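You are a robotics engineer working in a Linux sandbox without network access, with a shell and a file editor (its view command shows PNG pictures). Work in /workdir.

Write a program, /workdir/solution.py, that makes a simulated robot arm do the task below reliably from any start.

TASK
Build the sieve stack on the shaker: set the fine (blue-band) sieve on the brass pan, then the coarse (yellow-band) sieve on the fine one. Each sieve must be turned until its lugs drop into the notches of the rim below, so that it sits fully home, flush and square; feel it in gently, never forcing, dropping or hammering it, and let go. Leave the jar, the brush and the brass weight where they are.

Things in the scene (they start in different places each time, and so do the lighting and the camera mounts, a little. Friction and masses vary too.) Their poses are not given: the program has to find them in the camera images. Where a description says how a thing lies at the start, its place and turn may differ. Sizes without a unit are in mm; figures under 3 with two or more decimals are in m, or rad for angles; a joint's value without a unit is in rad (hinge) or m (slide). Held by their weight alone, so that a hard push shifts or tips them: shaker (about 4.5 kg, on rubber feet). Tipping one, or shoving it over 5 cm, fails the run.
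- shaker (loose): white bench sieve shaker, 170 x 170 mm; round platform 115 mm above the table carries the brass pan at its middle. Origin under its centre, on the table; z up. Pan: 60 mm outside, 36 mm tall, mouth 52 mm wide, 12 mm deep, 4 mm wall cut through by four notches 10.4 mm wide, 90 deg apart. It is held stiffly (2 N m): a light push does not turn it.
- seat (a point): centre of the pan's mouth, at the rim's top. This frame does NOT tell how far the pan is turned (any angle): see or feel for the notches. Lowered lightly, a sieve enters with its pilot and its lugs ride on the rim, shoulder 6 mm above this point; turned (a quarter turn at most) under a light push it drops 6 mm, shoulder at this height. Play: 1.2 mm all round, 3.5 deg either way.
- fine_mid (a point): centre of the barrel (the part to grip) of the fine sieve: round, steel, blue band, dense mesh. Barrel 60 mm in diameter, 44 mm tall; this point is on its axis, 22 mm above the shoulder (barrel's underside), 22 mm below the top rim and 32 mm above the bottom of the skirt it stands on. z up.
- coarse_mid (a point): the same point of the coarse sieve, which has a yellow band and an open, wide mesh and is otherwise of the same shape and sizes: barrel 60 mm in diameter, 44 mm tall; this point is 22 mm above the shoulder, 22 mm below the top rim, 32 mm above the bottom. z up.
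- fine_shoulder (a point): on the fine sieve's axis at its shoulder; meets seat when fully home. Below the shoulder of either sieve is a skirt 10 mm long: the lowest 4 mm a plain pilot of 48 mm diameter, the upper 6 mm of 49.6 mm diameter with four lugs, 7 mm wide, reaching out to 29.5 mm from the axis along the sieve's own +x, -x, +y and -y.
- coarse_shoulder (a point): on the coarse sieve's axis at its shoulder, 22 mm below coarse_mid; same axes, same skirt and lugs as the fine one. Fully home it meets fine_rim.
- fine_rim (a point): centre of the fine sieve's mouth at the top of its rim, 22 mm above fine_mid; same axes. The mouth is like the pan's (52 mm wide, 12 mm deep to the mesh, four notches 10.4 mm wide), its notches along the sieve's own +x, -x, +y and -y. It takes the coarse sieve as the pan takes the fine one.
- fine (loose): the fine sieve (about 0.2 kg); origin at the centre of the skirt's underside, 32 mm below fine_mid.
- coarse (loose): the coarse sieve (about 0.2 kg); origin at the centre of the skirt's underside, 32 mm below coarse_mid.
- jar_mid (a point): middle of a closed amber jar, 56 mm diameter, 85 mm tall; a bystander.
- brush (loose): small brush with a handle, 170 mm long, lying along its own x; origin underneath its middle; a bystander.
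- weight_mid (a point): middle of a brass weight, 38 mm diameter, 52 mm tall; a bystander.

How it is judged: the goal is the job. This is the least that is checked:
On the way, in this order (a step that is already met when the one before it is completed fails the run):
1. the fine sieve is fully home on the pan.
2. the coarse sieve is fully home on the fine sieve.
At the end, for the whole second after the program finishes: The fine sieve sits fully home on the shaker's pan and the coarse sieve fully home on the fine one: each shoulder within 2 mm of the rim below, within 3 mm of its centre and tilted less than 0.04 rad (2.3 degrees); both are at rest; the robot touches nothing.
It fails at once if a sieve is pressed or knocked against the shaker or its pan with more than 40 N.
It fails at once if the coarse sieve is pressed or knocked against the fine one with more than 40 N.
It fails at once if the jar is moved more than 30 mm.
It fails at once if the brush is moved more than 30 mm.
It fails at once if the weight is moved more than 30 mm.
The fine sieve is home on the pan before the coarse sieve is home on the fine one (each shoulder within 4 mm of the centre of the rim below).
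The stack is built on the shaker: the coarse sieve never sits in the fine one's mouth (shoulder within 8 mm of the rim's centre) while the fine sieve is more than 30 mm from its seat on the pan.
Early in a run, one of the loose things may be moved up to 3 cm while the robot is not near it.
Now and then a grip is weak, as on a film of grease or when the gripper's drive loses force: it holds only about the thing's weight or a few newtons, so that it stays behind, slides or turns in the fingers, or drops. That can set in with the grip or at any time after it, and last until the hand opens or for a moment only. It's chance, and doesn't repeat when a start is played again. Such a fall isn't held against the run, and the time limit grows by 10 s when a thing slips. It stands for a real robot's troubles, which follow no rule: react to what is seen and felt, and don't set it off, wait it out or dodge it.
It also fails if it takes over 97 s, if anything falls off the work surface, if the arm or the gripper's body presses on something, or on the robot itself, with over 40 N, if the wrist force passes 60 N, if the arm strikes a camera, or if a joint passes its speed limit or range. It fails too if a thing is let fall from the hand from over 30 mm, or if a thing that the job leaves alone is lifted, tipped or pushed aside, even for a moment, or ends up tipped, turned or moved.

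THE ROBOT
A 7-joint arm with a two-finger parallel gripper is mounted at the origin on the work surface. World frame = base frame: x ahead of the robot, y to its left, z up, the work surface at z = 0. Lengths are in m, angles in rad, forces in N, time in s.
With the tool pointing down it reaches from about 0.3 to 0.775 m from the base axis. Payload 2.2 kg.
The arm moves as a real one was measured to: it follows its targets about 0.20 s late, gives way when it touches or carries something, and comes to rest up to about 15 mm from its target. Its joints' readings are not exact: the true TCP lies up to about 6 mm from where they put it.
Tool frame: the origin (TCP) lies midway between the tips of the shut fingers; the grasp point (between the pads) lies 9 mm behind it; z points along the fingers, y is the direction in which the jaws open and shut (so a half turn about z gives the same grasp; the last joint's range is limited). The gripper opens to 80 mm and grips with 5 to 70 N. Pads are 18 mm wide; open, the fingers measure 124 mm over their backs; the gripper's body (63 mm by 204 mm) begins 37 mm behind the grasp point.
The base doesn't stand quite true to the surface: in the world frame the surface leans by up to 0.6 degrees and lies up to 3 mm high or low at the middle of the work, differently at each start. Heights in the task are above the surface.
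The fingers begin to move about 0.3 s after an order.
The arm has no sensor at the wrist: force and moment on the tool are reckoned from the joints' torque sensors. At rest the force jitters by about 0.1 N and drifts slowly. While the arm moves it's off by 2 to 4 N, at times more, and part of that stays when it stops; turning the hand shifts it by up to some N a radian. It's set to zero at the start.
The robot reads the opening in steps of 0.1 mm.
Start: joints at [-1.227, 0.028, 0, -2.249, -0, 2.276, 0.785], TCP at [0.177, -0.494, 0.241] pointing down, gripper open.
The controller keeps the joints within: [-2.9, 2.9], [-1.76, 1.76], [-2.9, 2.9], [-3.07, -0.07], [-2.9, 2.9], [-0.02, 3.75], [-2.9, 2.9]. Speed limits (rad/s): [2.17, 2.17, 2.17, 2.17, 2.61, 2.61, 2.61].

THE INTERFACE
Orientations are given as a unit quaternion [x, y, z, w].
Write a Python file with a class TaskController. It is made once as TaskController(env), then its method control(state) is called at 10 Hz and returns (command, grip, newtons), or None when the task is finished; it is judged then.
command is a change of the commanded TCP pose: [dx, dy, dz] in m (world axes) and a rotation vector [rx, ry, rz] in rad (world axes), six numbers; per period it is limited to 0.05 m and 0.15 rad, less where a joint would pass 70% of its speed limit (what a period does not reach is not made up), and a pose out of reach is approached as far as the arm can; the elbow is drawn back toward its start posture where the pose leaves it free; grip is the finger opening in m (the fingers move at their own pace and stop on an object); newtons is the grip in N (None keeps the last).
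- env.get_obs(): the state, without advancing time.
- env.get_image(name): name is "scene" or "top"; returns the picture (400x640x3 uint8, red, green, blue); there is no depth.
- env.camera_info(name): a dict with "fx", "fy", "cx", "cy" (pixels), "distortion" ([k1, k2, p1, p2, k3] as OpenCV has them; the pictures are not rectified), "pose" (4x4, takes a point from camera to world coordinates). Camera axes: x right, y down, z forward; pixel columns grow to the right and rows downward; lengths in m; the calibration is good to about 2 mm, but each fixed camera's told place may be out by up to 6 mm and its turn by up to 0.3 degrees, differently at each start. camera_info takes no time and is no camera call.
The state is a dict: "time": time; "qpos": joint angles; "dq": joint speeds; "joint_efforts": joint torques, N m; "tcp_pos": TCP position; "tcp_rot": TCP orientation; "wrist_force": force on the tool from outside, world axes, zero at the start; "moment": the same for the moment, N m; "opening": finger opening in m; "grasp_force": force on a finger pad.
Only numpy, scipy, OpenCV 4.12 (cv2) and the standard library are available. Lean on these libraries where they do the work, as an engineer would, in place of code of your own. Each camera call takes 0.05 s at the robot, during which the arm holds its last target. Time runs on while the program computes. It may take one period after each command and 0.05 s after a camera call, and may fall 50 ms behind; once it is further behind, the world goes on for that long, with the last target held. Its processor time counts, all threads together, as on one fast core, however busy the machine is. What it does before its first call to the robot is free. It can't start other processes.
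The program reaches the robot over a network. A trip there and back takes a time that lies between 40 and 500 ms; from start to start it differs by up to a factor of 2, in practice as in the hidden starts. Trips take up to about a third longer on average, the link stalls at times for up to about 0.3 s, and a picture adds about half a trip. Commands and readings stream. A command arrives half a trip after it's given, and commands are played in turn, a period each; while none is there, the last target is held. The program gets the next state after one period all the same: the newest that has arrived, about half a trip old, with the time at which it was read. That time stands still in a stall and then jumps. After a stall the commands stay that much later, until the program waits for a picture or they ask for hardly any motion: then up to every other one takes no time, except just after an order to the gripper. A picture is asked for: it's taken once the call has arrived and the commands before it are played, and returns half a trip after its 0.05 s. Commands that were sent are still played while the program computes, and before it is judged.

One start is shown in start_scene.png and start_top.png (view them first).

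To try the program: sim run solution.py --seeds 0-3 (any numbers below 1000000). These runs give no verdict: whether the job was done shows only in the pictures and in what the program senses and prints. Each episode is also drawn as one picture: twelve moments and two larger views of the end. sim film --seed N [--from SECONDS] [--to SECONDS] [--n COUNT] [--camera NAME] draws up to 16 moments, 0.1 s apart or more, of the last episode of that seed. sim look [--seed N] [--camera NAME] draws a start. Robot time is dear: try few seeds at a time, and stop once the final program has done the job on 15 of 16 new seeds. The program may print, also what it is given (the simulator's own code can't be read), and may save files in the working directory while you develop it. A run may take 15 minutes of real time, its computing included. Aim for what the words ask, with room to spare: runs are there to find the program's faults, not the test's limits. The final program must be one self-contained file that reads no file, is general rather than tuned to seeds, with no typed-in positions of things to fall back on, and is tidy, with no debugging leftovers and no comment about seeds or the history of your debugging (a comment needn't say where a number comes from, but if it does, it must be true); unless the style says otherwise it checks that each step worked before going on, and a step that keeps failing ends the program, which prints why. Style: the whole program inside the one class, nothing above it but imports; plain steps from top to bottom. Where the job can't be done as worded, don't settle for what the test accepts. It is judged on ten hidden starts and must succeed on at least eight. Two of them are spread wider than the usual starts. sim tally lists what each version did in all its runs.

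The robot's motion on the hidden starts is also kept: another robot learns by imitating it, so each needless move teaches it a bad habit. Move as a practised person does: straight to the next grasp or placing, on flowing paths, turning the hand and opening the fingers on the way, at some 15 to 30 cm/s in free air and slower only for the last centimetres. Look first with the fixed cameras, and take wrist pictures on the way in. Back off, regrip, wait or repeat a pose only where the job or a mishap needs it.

View /workdir/start_scene.png

View /workdir/start_top.png

```bash
cd /workdir; ls -la; sim --help; sim run --help; nproc; python3 -V
```

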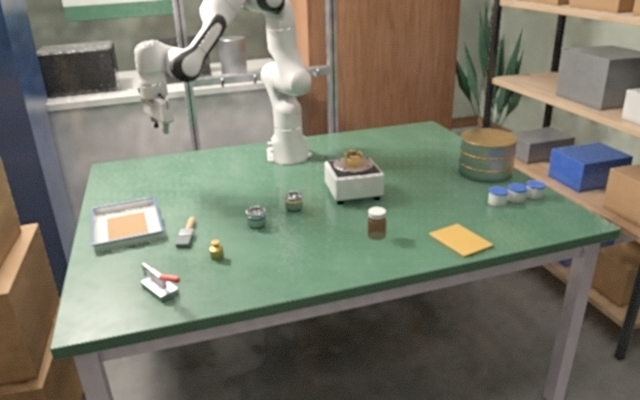

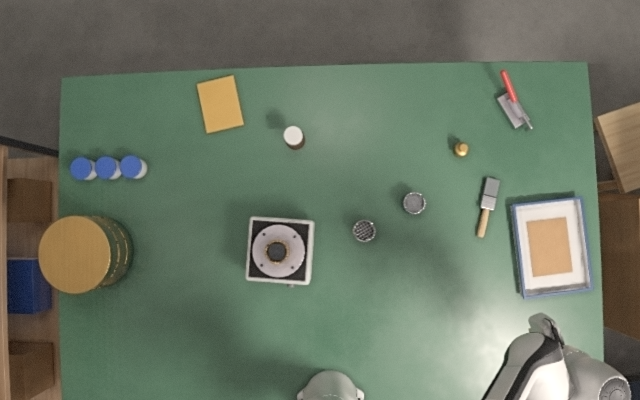

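```text
total 652
drwxr-xr-x  3 agent agent   4096 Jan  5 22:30 .
drwxr-xr-x 23 root  root    4096 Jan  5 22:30 ..
drwxr-xr-x  2 agent agent   4096 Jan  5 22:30 pics
-rw-r--r--  1 agent agent 329167 Jan  1  1970 start_scene.png
-rw-r--r--  1 agent agent 320534 Jan  1  1970 start_top.png
usage: sim [-h] {run,look,film,tally} ...

positional arguments:
  {run,look,film,tally}

options:
  -h, --help            show this help message and exit
usage: sim run [-h] [--seeds SEEDS] [--film] program

positional arguments:
  program

options:
  -h, --help     show this help message and exit
  --seeds SEEDS
  --film
4
Python 3.13.15
```

```bash
cd /workdir; sim look --help; sim film --help; sim tally; sim look --seed 1; ls pics
cat > grab.py <<'E'
import numpy as np, cv2, pickle, time, os
class TaskController:
    def __init__(s, env):
        s.env=env
    def control(s, st):
        d={'st':st}
        for n in ('top','scene'):
            d[n]=[s.env.get_image(n) for _ in range(2)]; d[n+'_i']=s.env.camera_info(n)
        os.makedirs('data',exist_ok=True)
        k='%.6f'%d['top_i']['pose'][0][3]
        pickle.dump(d,open('data/s_%s.pkl'%k,'wb'))
        print(k,st,d['top_i'],d['scene_i'],s.env.get_obs()['time'])
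        return None
E
sim run grab.py --seeds 0-1
```

```text
usage: sim look [-h] [--seed SEED] [--camera CAMERA]

options:
  -h, --help       show this help message and exit
  --seed SEED
  --camera CAMERA
usage: sim film [-h] [--seed SEED] [--from START] [--to STOP] [--n N]
                [--camera CAMERA]

options:
  -h, --help       show this help message and exit
  --seed SEED
  --from START
  --to STOP
  --n N
  --camera CAMERA
no runs yet
picture: /workdir/pics/look_1.png
look_1.png
seed 0: ran (2.07 s)
  peaks (forces smoothed over 0.04 s; joint_speed as a share of its limit): {'wrist_N': 0.06, 'joint_speed': 0.0}
  printed:
    0.477226 {'time': 0.0, 'qpos': array([-1.22710803e+00,  3.08346923e-02,  1.15698921e-04, -2.24844539e+00,
            5.45744427e-08,  2.27609074e+00,  7.85415325e-01]), 'dq': array([-1.02386877e-03,  1.35886611e-04, -1.44727525e-03, -3.33409575e-04,
           -6.83247635e-05,  1.55677650e-03,  2.18283780e-04]), 'joint_efforts': array([-1.03816708e-01, -2.95500703e+01,  5.28417130e-03,  2.12247330e+01,
            4.72291714e-01,  2.38887257e+00,  9.77453123e-02]), 'tcp_pos': array([ 0.17688666, -0.49406464,  0.23961077]), 'tcp_rot': array([ 0.81763384, -0.57573637, -0.00130284, -0.00091956]), 'wrist_force': array([0., 0., 0.]), 'moment': array([-0.00331631, -0.00214511, -0.00498826]), 'grasp_force': 0.0, 'opening': 0.08052000000000001} {'fx': 444.54764024943154, 'fy': 444.54764024943154, 'cx': 329.07008261726315, 'cy': 191.60742455822287, 'distortion': array([-0.08893029,  0.        ,  0.        ,  0.        ,  0.        ]), 'pose': array([[-0.00734932, -0.99633032,  0.08527536,  0.47722647],
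           [-0.99996699,  0.00761796,  0.00282536, -0.03686094],
           [-0.00346461, -0.08525178, -0.99635342,  1.25066488],
           [ 0.        ,  0.        ,  0.        ,  1.        ]])} {'fx': 526.1406341508763, 'fy': 526.1406341508763, 'cx': 324.32788803401843, 'cy': 191.40881405251582, 'distortion': array([-0.06012448,  0.        ,  0.        ,  0.        ,  0.        ]), 'pose': array([[ 0.31200809,  0.39925094, -0.86211927,  1.96907508],
           [ 0.95002226, -0.12115125,  0.28771527, -0.48602504],
           [ 0.01042376, -0.90880199, -0.41709745,  0.79304172],
           [ 0.        ,  0.        ,  0.        ,  1.        ]])} 0.7167
seed 1: ran (1.91 s)
  peaks (forces smoothed over 0.04 s; joint_speed as a share of its limit): {'wrist_N': 0.09, 'joint_speed': 0.0}
  printed:
    0.470020 {'time': 0.0, 'qpos': array([-1.22709817e+00,  3.08386396e-02,  1.01920242e-04, -2.24845394e+00,
            2.62776650e-06,  2.27611499e+00,  7.85395980e-01]), 'dq': array([-8.60611162e-04, -8.71563663e-05,  9.58450826e-04,  1.11301310e-03,
            7.99677955e-04,  6.47840758e-04,  5.18739603e-04]), 'joint_efforts': array([  0.1920461 , -29.55985876,   0.31163731,  21.25890734,
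             0.51756995,   2.40438491,   0.09684506]), 'tcp_pos': array([ 0.17688545, -0.49406664,  0.23960712]), 'tcp_rot': array([ 0.8176378 , -0.57573075, -0.00129758, -0.00091682]), 'wrist_force': array([0., 0., 0.]), 'moment': array([ 0.00492247, -0.01126238,  0.00333209]), 'grasp_force': 0.0, 'opening': 0.08052000000000001} {'fx': 444.54764024943154, 'fy': 444.54764024943154, 'cx': 329.07008261726315, 'cy': 191.60742455822287, 'distortion': array([-0.08893029,  0.        ,  0.        ,  0.        ,  0.        ]), 'pose': array([[-2.01317231e-02, -9.96017391e-01,  8.68566111e-02,
             4.70020233e-01],
           [-9.99795515e-01,  2.02213970e-02,  1.52626417e-04,
            -1.86310599e-02],
           [-1.90838058e-03, -8.68357776e-02, -9.96220812e-01,
             1.26981406e+00],
           [ 0.00000000e+00,  0.00000000e+00,  0.00000000e+00,
             1.00000000e+00]])} {'fx': 526.1406341508763, 'fy': 526.1406341508763, 'cx': 324.32788803401843, 'cy': 191.40881405251582, 'distortion': array([-0.06012448,  0.        ,  0.        ,  0.        ,  0.        ]), 'pose': array([[ 0.32684078,  0.3751594 , -0.86742754,  1.97792538],
           [ 0.9450618 , -0.12413613,  0.3024044 , -0.50260712],
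           [ 0.00577075, -0.91861072, -0.39512157,  0.74327857],
           [ 0.        ,  0.        ,  0.        ,  1.        ]])} 0.5667
2 run
```

```bash
cd /workdir; sim run grab.py --seeds 2-11 | grep -E "^seed|^    0\.[0-9]{6} " | cut -c1-14; ls pics data
cat > v.py <<'E'
import pickle,glob,cv2,numpy as np,os
fs=sorted(glob.glob('data/s_*.pkl'),key=os.path.getmtime)
D=[pickle.load(open(f,'rb')) for f in fs]
for n in('top','scene'):
    cv2.imwrite(f'pics/all_{n}.png',np.vstack([np.hstack([d[n][0] for d in D[i:i+3]]) for i in range(0,12,3)])[...,::-1])
E
python3 v.py
```

View /workdir/pics/all_top.png

View /workdir/pics/all_scene.png

```text
seed 2: ran (1
    0.468692 {
seed 3: ran (1
    0.471322 {
seed 4: ran (1
    0.468051 {
seed 5: ran (2
    0.469691 {
seed 6: ran (2
    0.505634 {
seed 7: ran (2
    0.450428 {
seed 8: ran (1
    0.495860 {
seed 9: ran (2
    0.478435 {
seed 10: ran (
    0.505017 {
seed 11: ran (
    0.461501 {
data:
s_0.450428.pkl
s_0.461501.pkl
s_0.468051.pkl
s_0.468692.pkl
s_0.469691.pkl
s_0.470020.pkl
s_0.471322.pkl
s_0.477226.pkl
s_0.478435.pkl
s_0.495860.pkl
s_0.505017.pkl
s_0.505634.pkl

pics:
look_1.png
```

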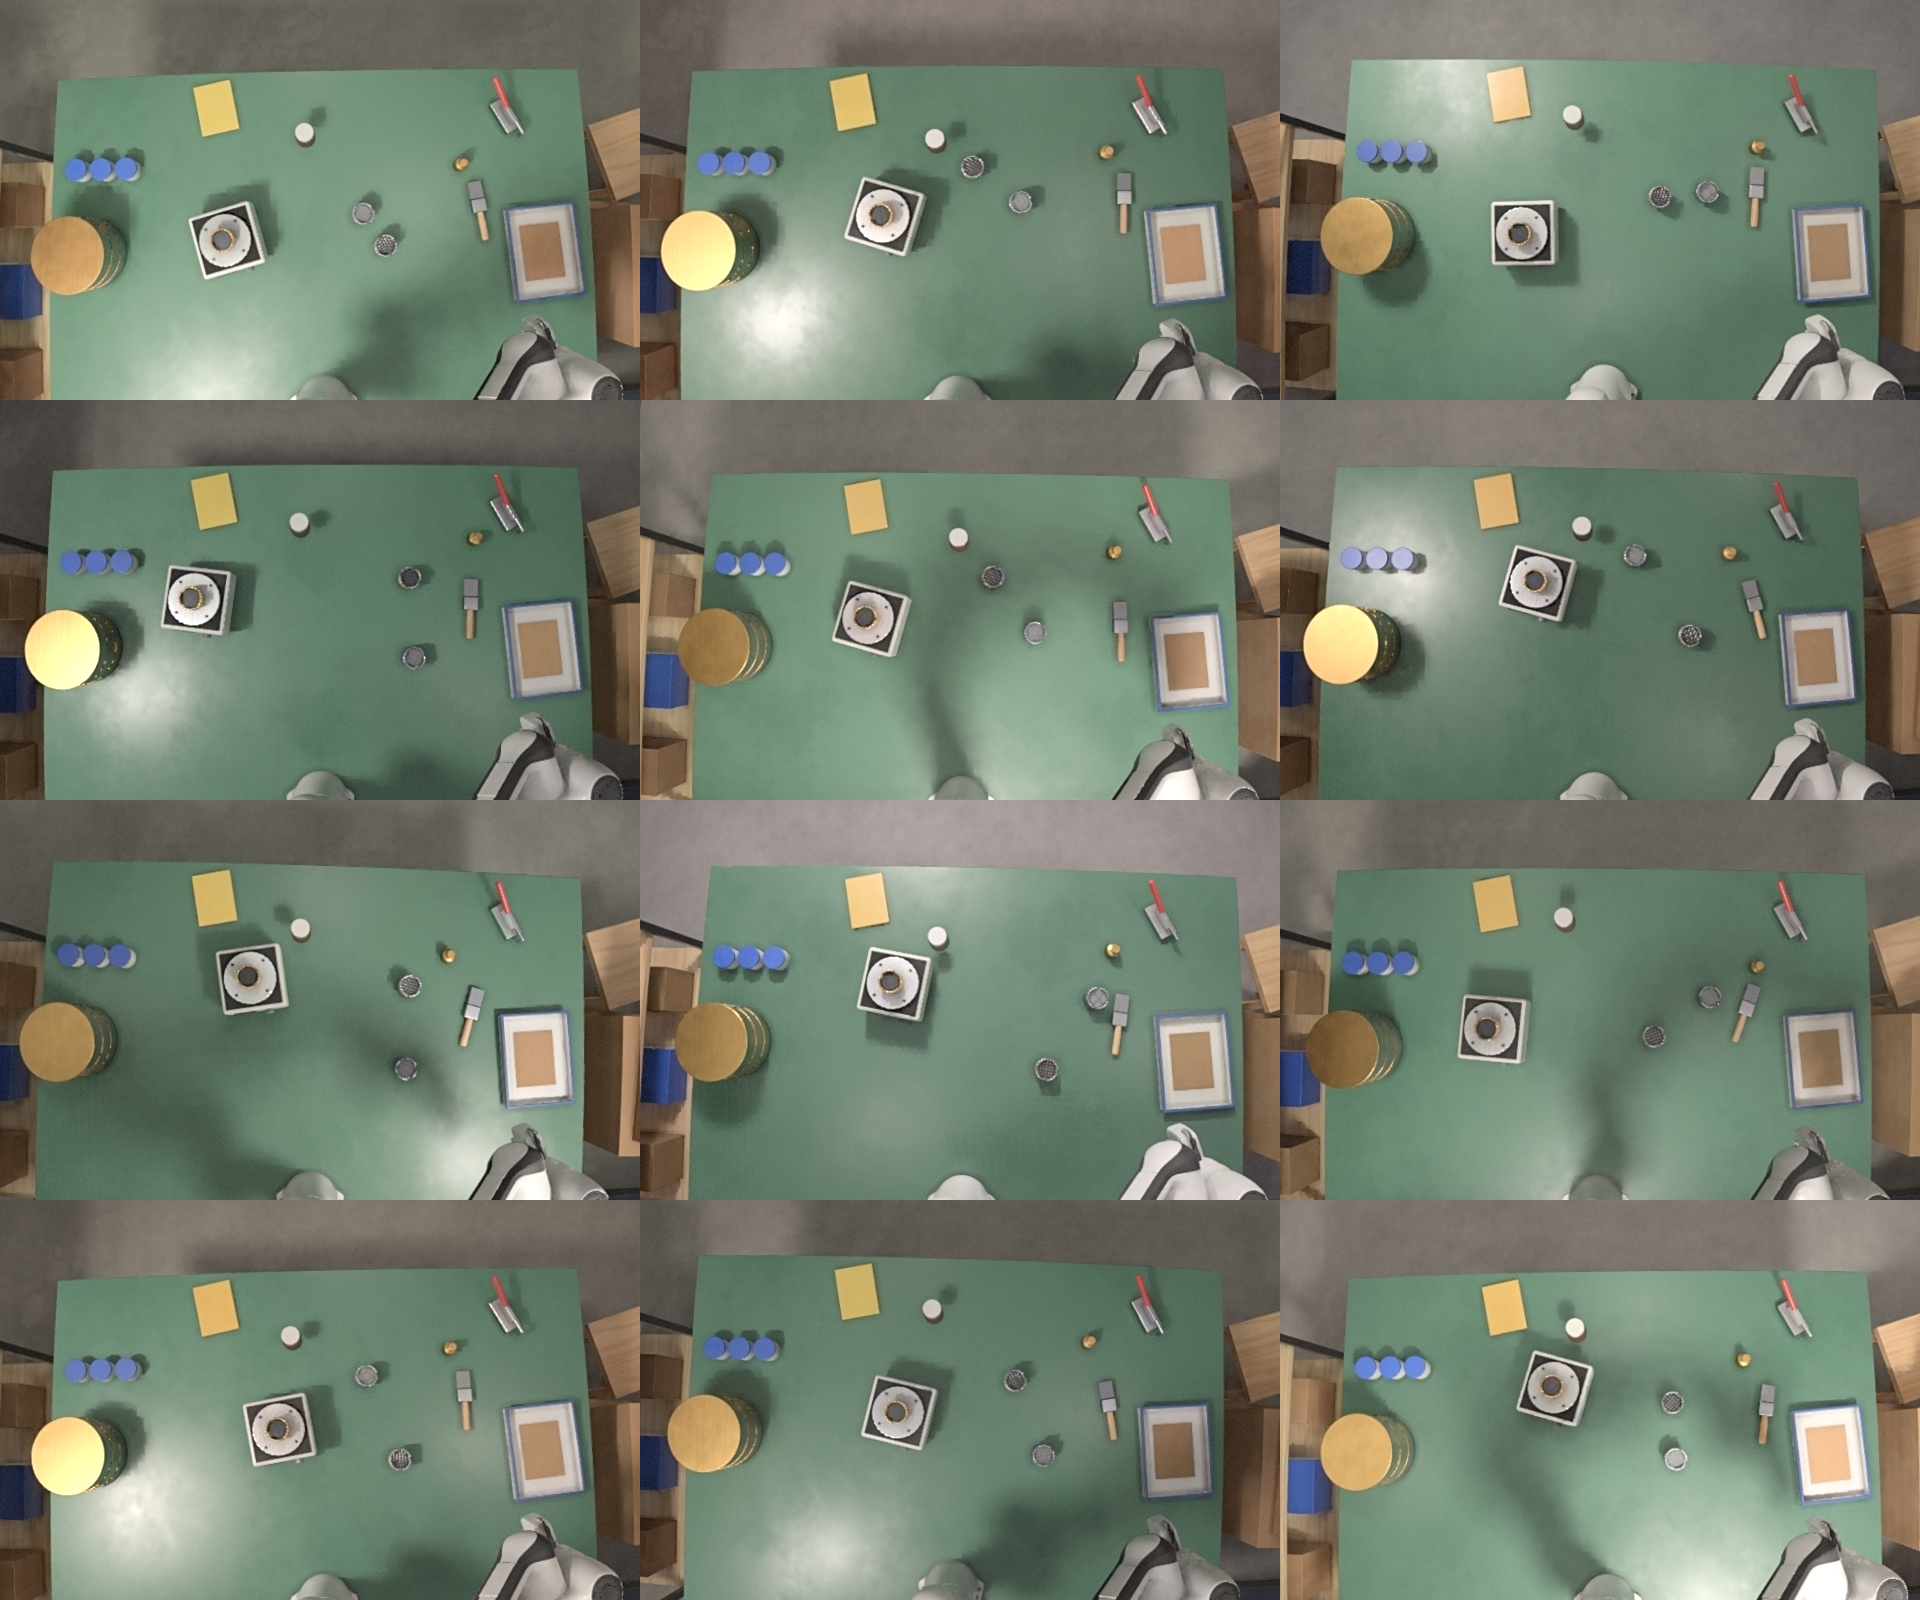

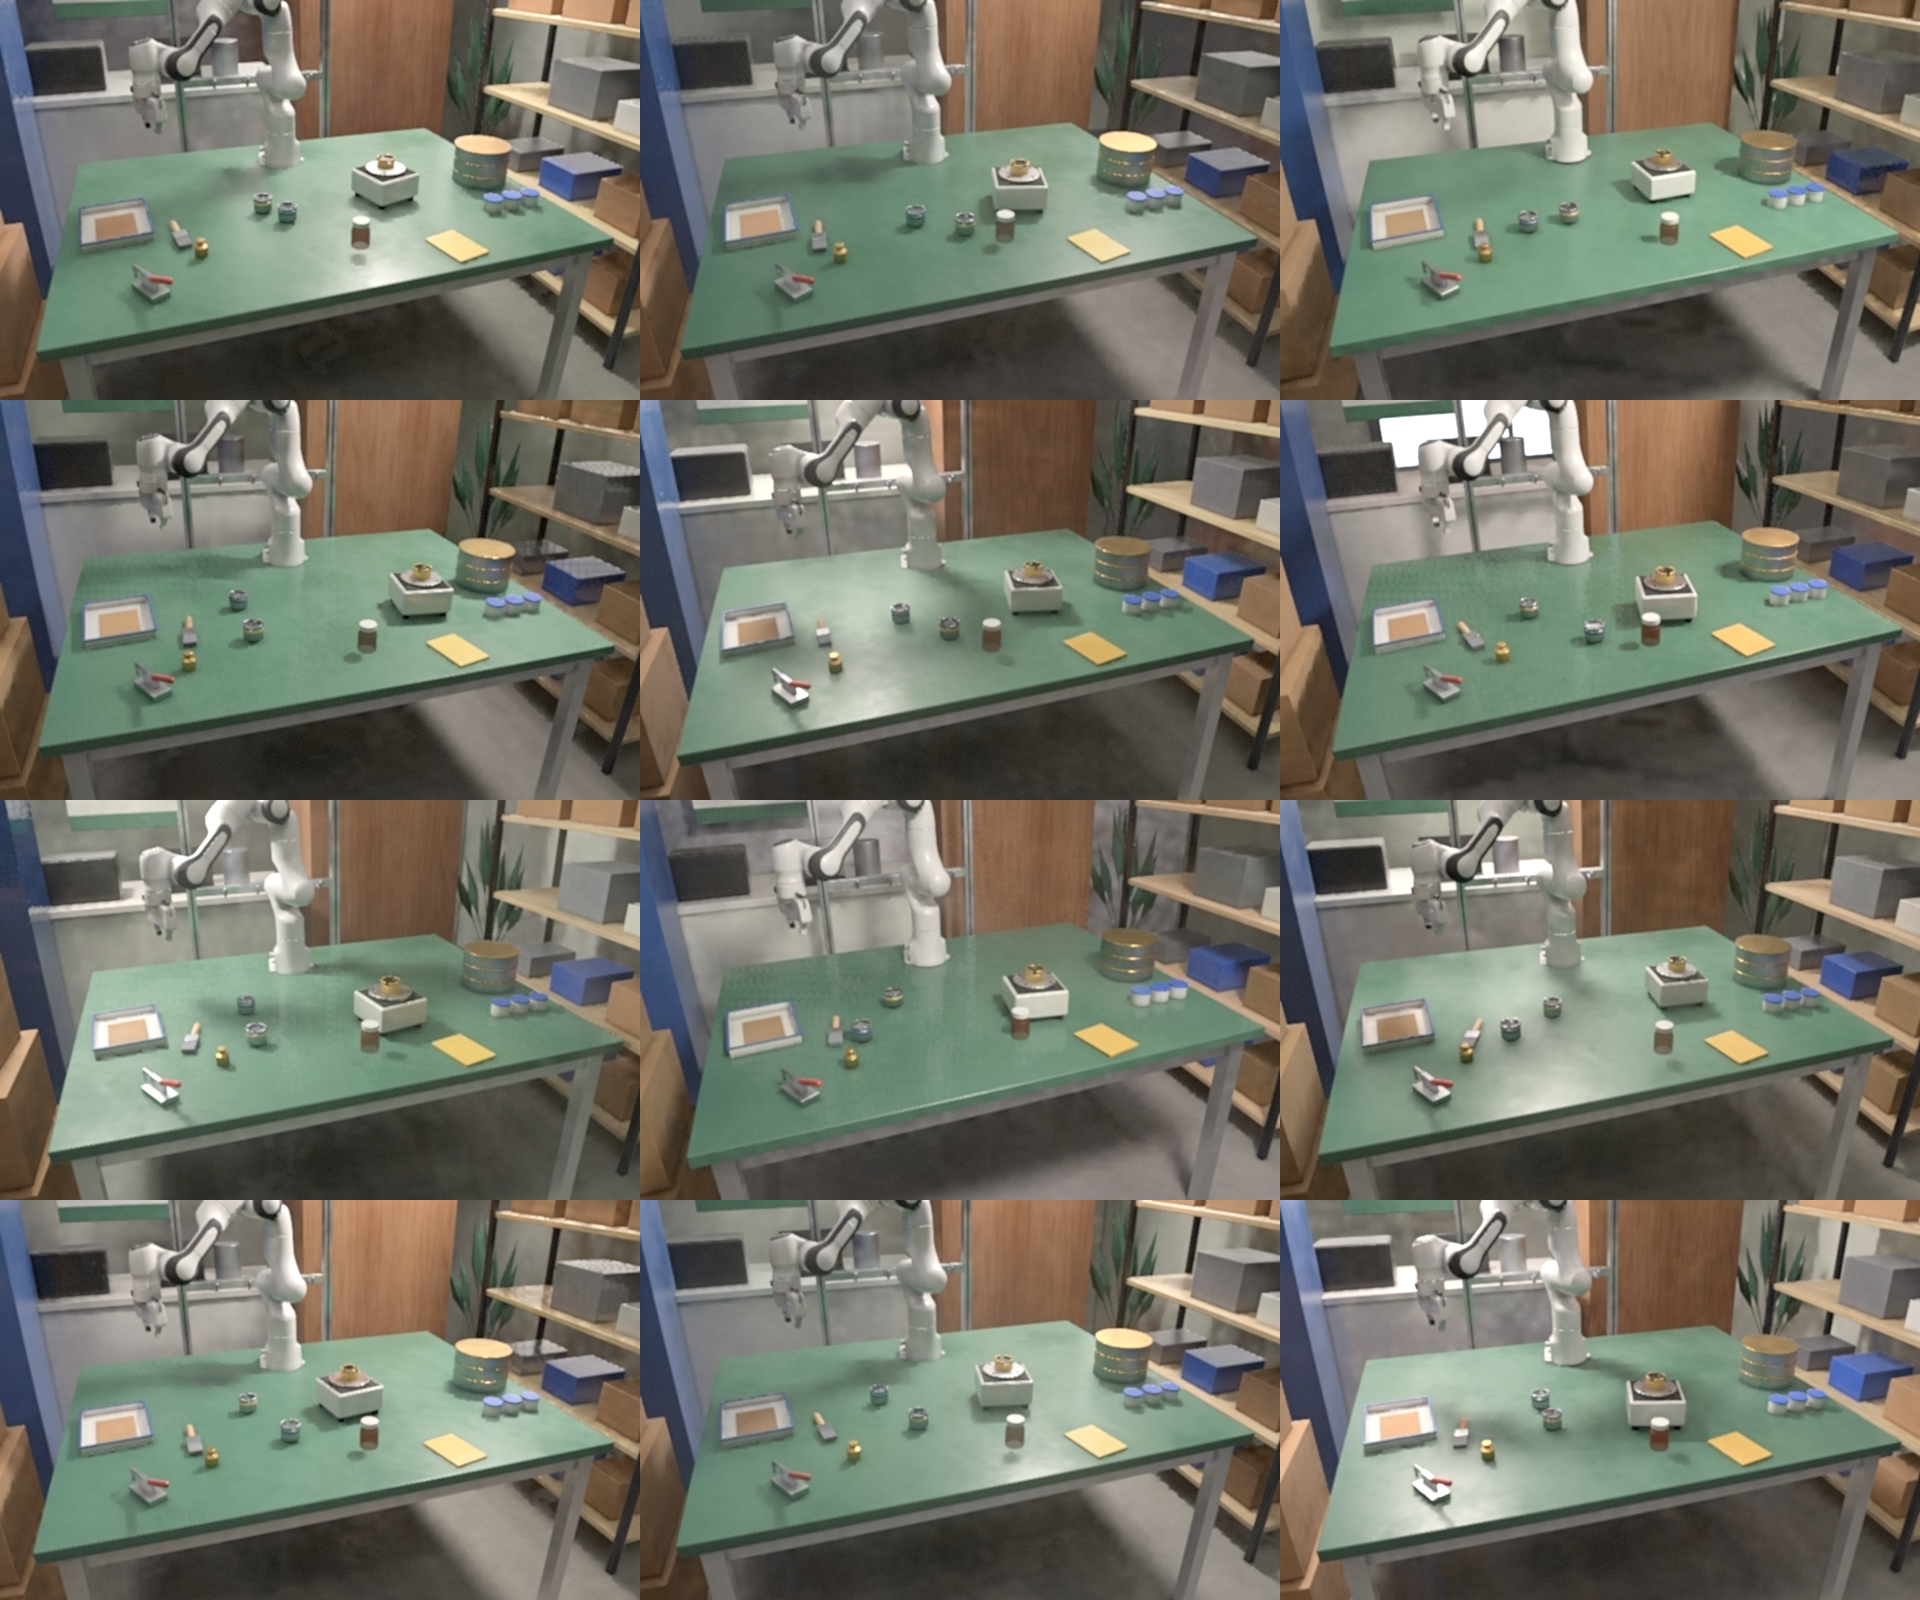

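```bash
cd /workdir; cat > common.py <<'E'
import pickle,glob,cv2,numpy as np,os
fs=sorted(glob.glob('data/s_*.pkl'),key=os.path.getmtime)
D=[pickle.load(open(f,'rb')) for f in fs]
def K(c): return np.array([[c['fx'],0,c['cx']],[0,c['fy'],c['cy']],[0,0,1]])
def proj(c,P):
    P=np.asarray(P,float);q=(P-c['pose'][:3,3])@c['pose'][:3,:3];u=q[...,:2]/q[...,2:]
    r2=(u*u).sum(-1,keepdims=True);return u*(1+c['distortion'][0]*r2)*[c['fx'],c['fy']]+[c['cx'],c['cy']]
def back(c,px,z):
    u=cv2.undistortPoints(np.array(px,float).reshape(1,1,2),K(c),c['distortion']).ravel()
    d=c['pose'][:3,:3]@[*u,1];o=c['pose'][:3,3];return o+d*(z-o[2])/d[2]
# hand-picked pixels: pan, fine, coarse
PX=[[(223,240),(363,212),(385,244)],[(881,215),(1020,201),(972,166)],[(1520,234),(1708,191),(1660,196)],
[(190,598),(414,657),(409,577)],[(866,617),(1035,632),(992,576)],[(1534,580),(1634,555),(1690,635)],
[(248,975),(406,1068),(409,985)],[(892,982),(1097,997),(1046,1069)],[(1487,1028),(1710,996),(1654,1036)],
[(277,1429),(366,1375),(400,1459)],[(896,1411),(1043,1455),(1015,1380)],[(1551,1386),(1675,1458),(1672,1402)]]
PX=np.array(PX)%[640,400]
E
cat > v.py <<'E'
from common import *
rows=[]
for d,px in zip(D,PX):
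    r=[]
    for p,z in zip(px,(.151,.054,.054)):
        r.append(cv2.resize(cv2.getRectSubPix(d['top'][0],(37,37),tuple(map(float,p))),None,fx=8,fy=8,interpolation=cv2.INTER_CUBIC))
    for p,z in zip(px,(.151,.054,.054)):
        q=proj(d['scene_i'],back(d['top_i'],p,z)-[0,0,.02]).round()
        r.append(cv2.resize(cv2.getRectSubPix(d['scene'][0],(37,37),tuple(map(float,q))),None,fx=8,fy=8,interpolation=cv2.INTER_CUBIC))
    rows.append(np.hstack(r))
    print([back(d['top_i'],p,z)[:2].round(3) for p,z in zip(px,(.151,.054,.054))], (d['top'][0].astype(float)-d['top'][1]).std())
cv2.imwrite('pics/z0.png',np.vstack(rows[:6])[...,::-1]);cv2.imwrite('pics/z1.png',np.vstack(rows[6:])[...,::-1])
E
python3 v.py
```

View /workdir/pics/z0.png

View /workdir/pics/z1.png

```text
[array([0.451, 0.251]), array([ 0.518, -0.11 ]), array([ 0.43 , -0.168])] 2.365021138643688
[array([0.515, 0.185]), array([ 0.553, -0.171]), array([ 0.649, -0.042])] 2.4589491109506425
[array([0.438, 0.214]), array([ 0.565, -0.279]), array([ 0.548, -0.147])] 2.4323449203771457
[array([0.548, 0.32 ]), array([ 0.386, -0.258]), array([ 0.604, -0.25 ])] 2.7206230843018058
[array([0.505, 0.248]), array([ 0.472, -0.195]), array([ 0.626, -0.076])] 2.3344805993584217
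[array([0.599, 0.16 ]), array([ 0.685, -0.101]), array([ 0.466, -0.257])] 2.6069430681320545
[array([0.605, 0.166]), array([ 0.371, -0.256]), array([ 0.598, -0.261])] 2.6103926358102494
[array([0.583, 0.183]), array([ 0.569, -0.357]), array([ 0.372, -0.221])] 2.295517997700134
[array([0.479, 0.27 ]), array([ 0.573, -0.313]), array([ 0.462, -0.159])] 2.5040511246977966
[array([0.487, 0.109]), array([ 0.63 , -0.129]), array([ 0.396, -0.214])] 2.4713526491916666
[array([0.495, 0.148]), array([ 0.383, -0.245]), array([ 0.589, -0.163])] 2.662161992554659
[array([0.58 , 0.136]), array([ 0.391, -0.19 ]), array([ 0.544, -0.184])] 2.1863026616369883
```

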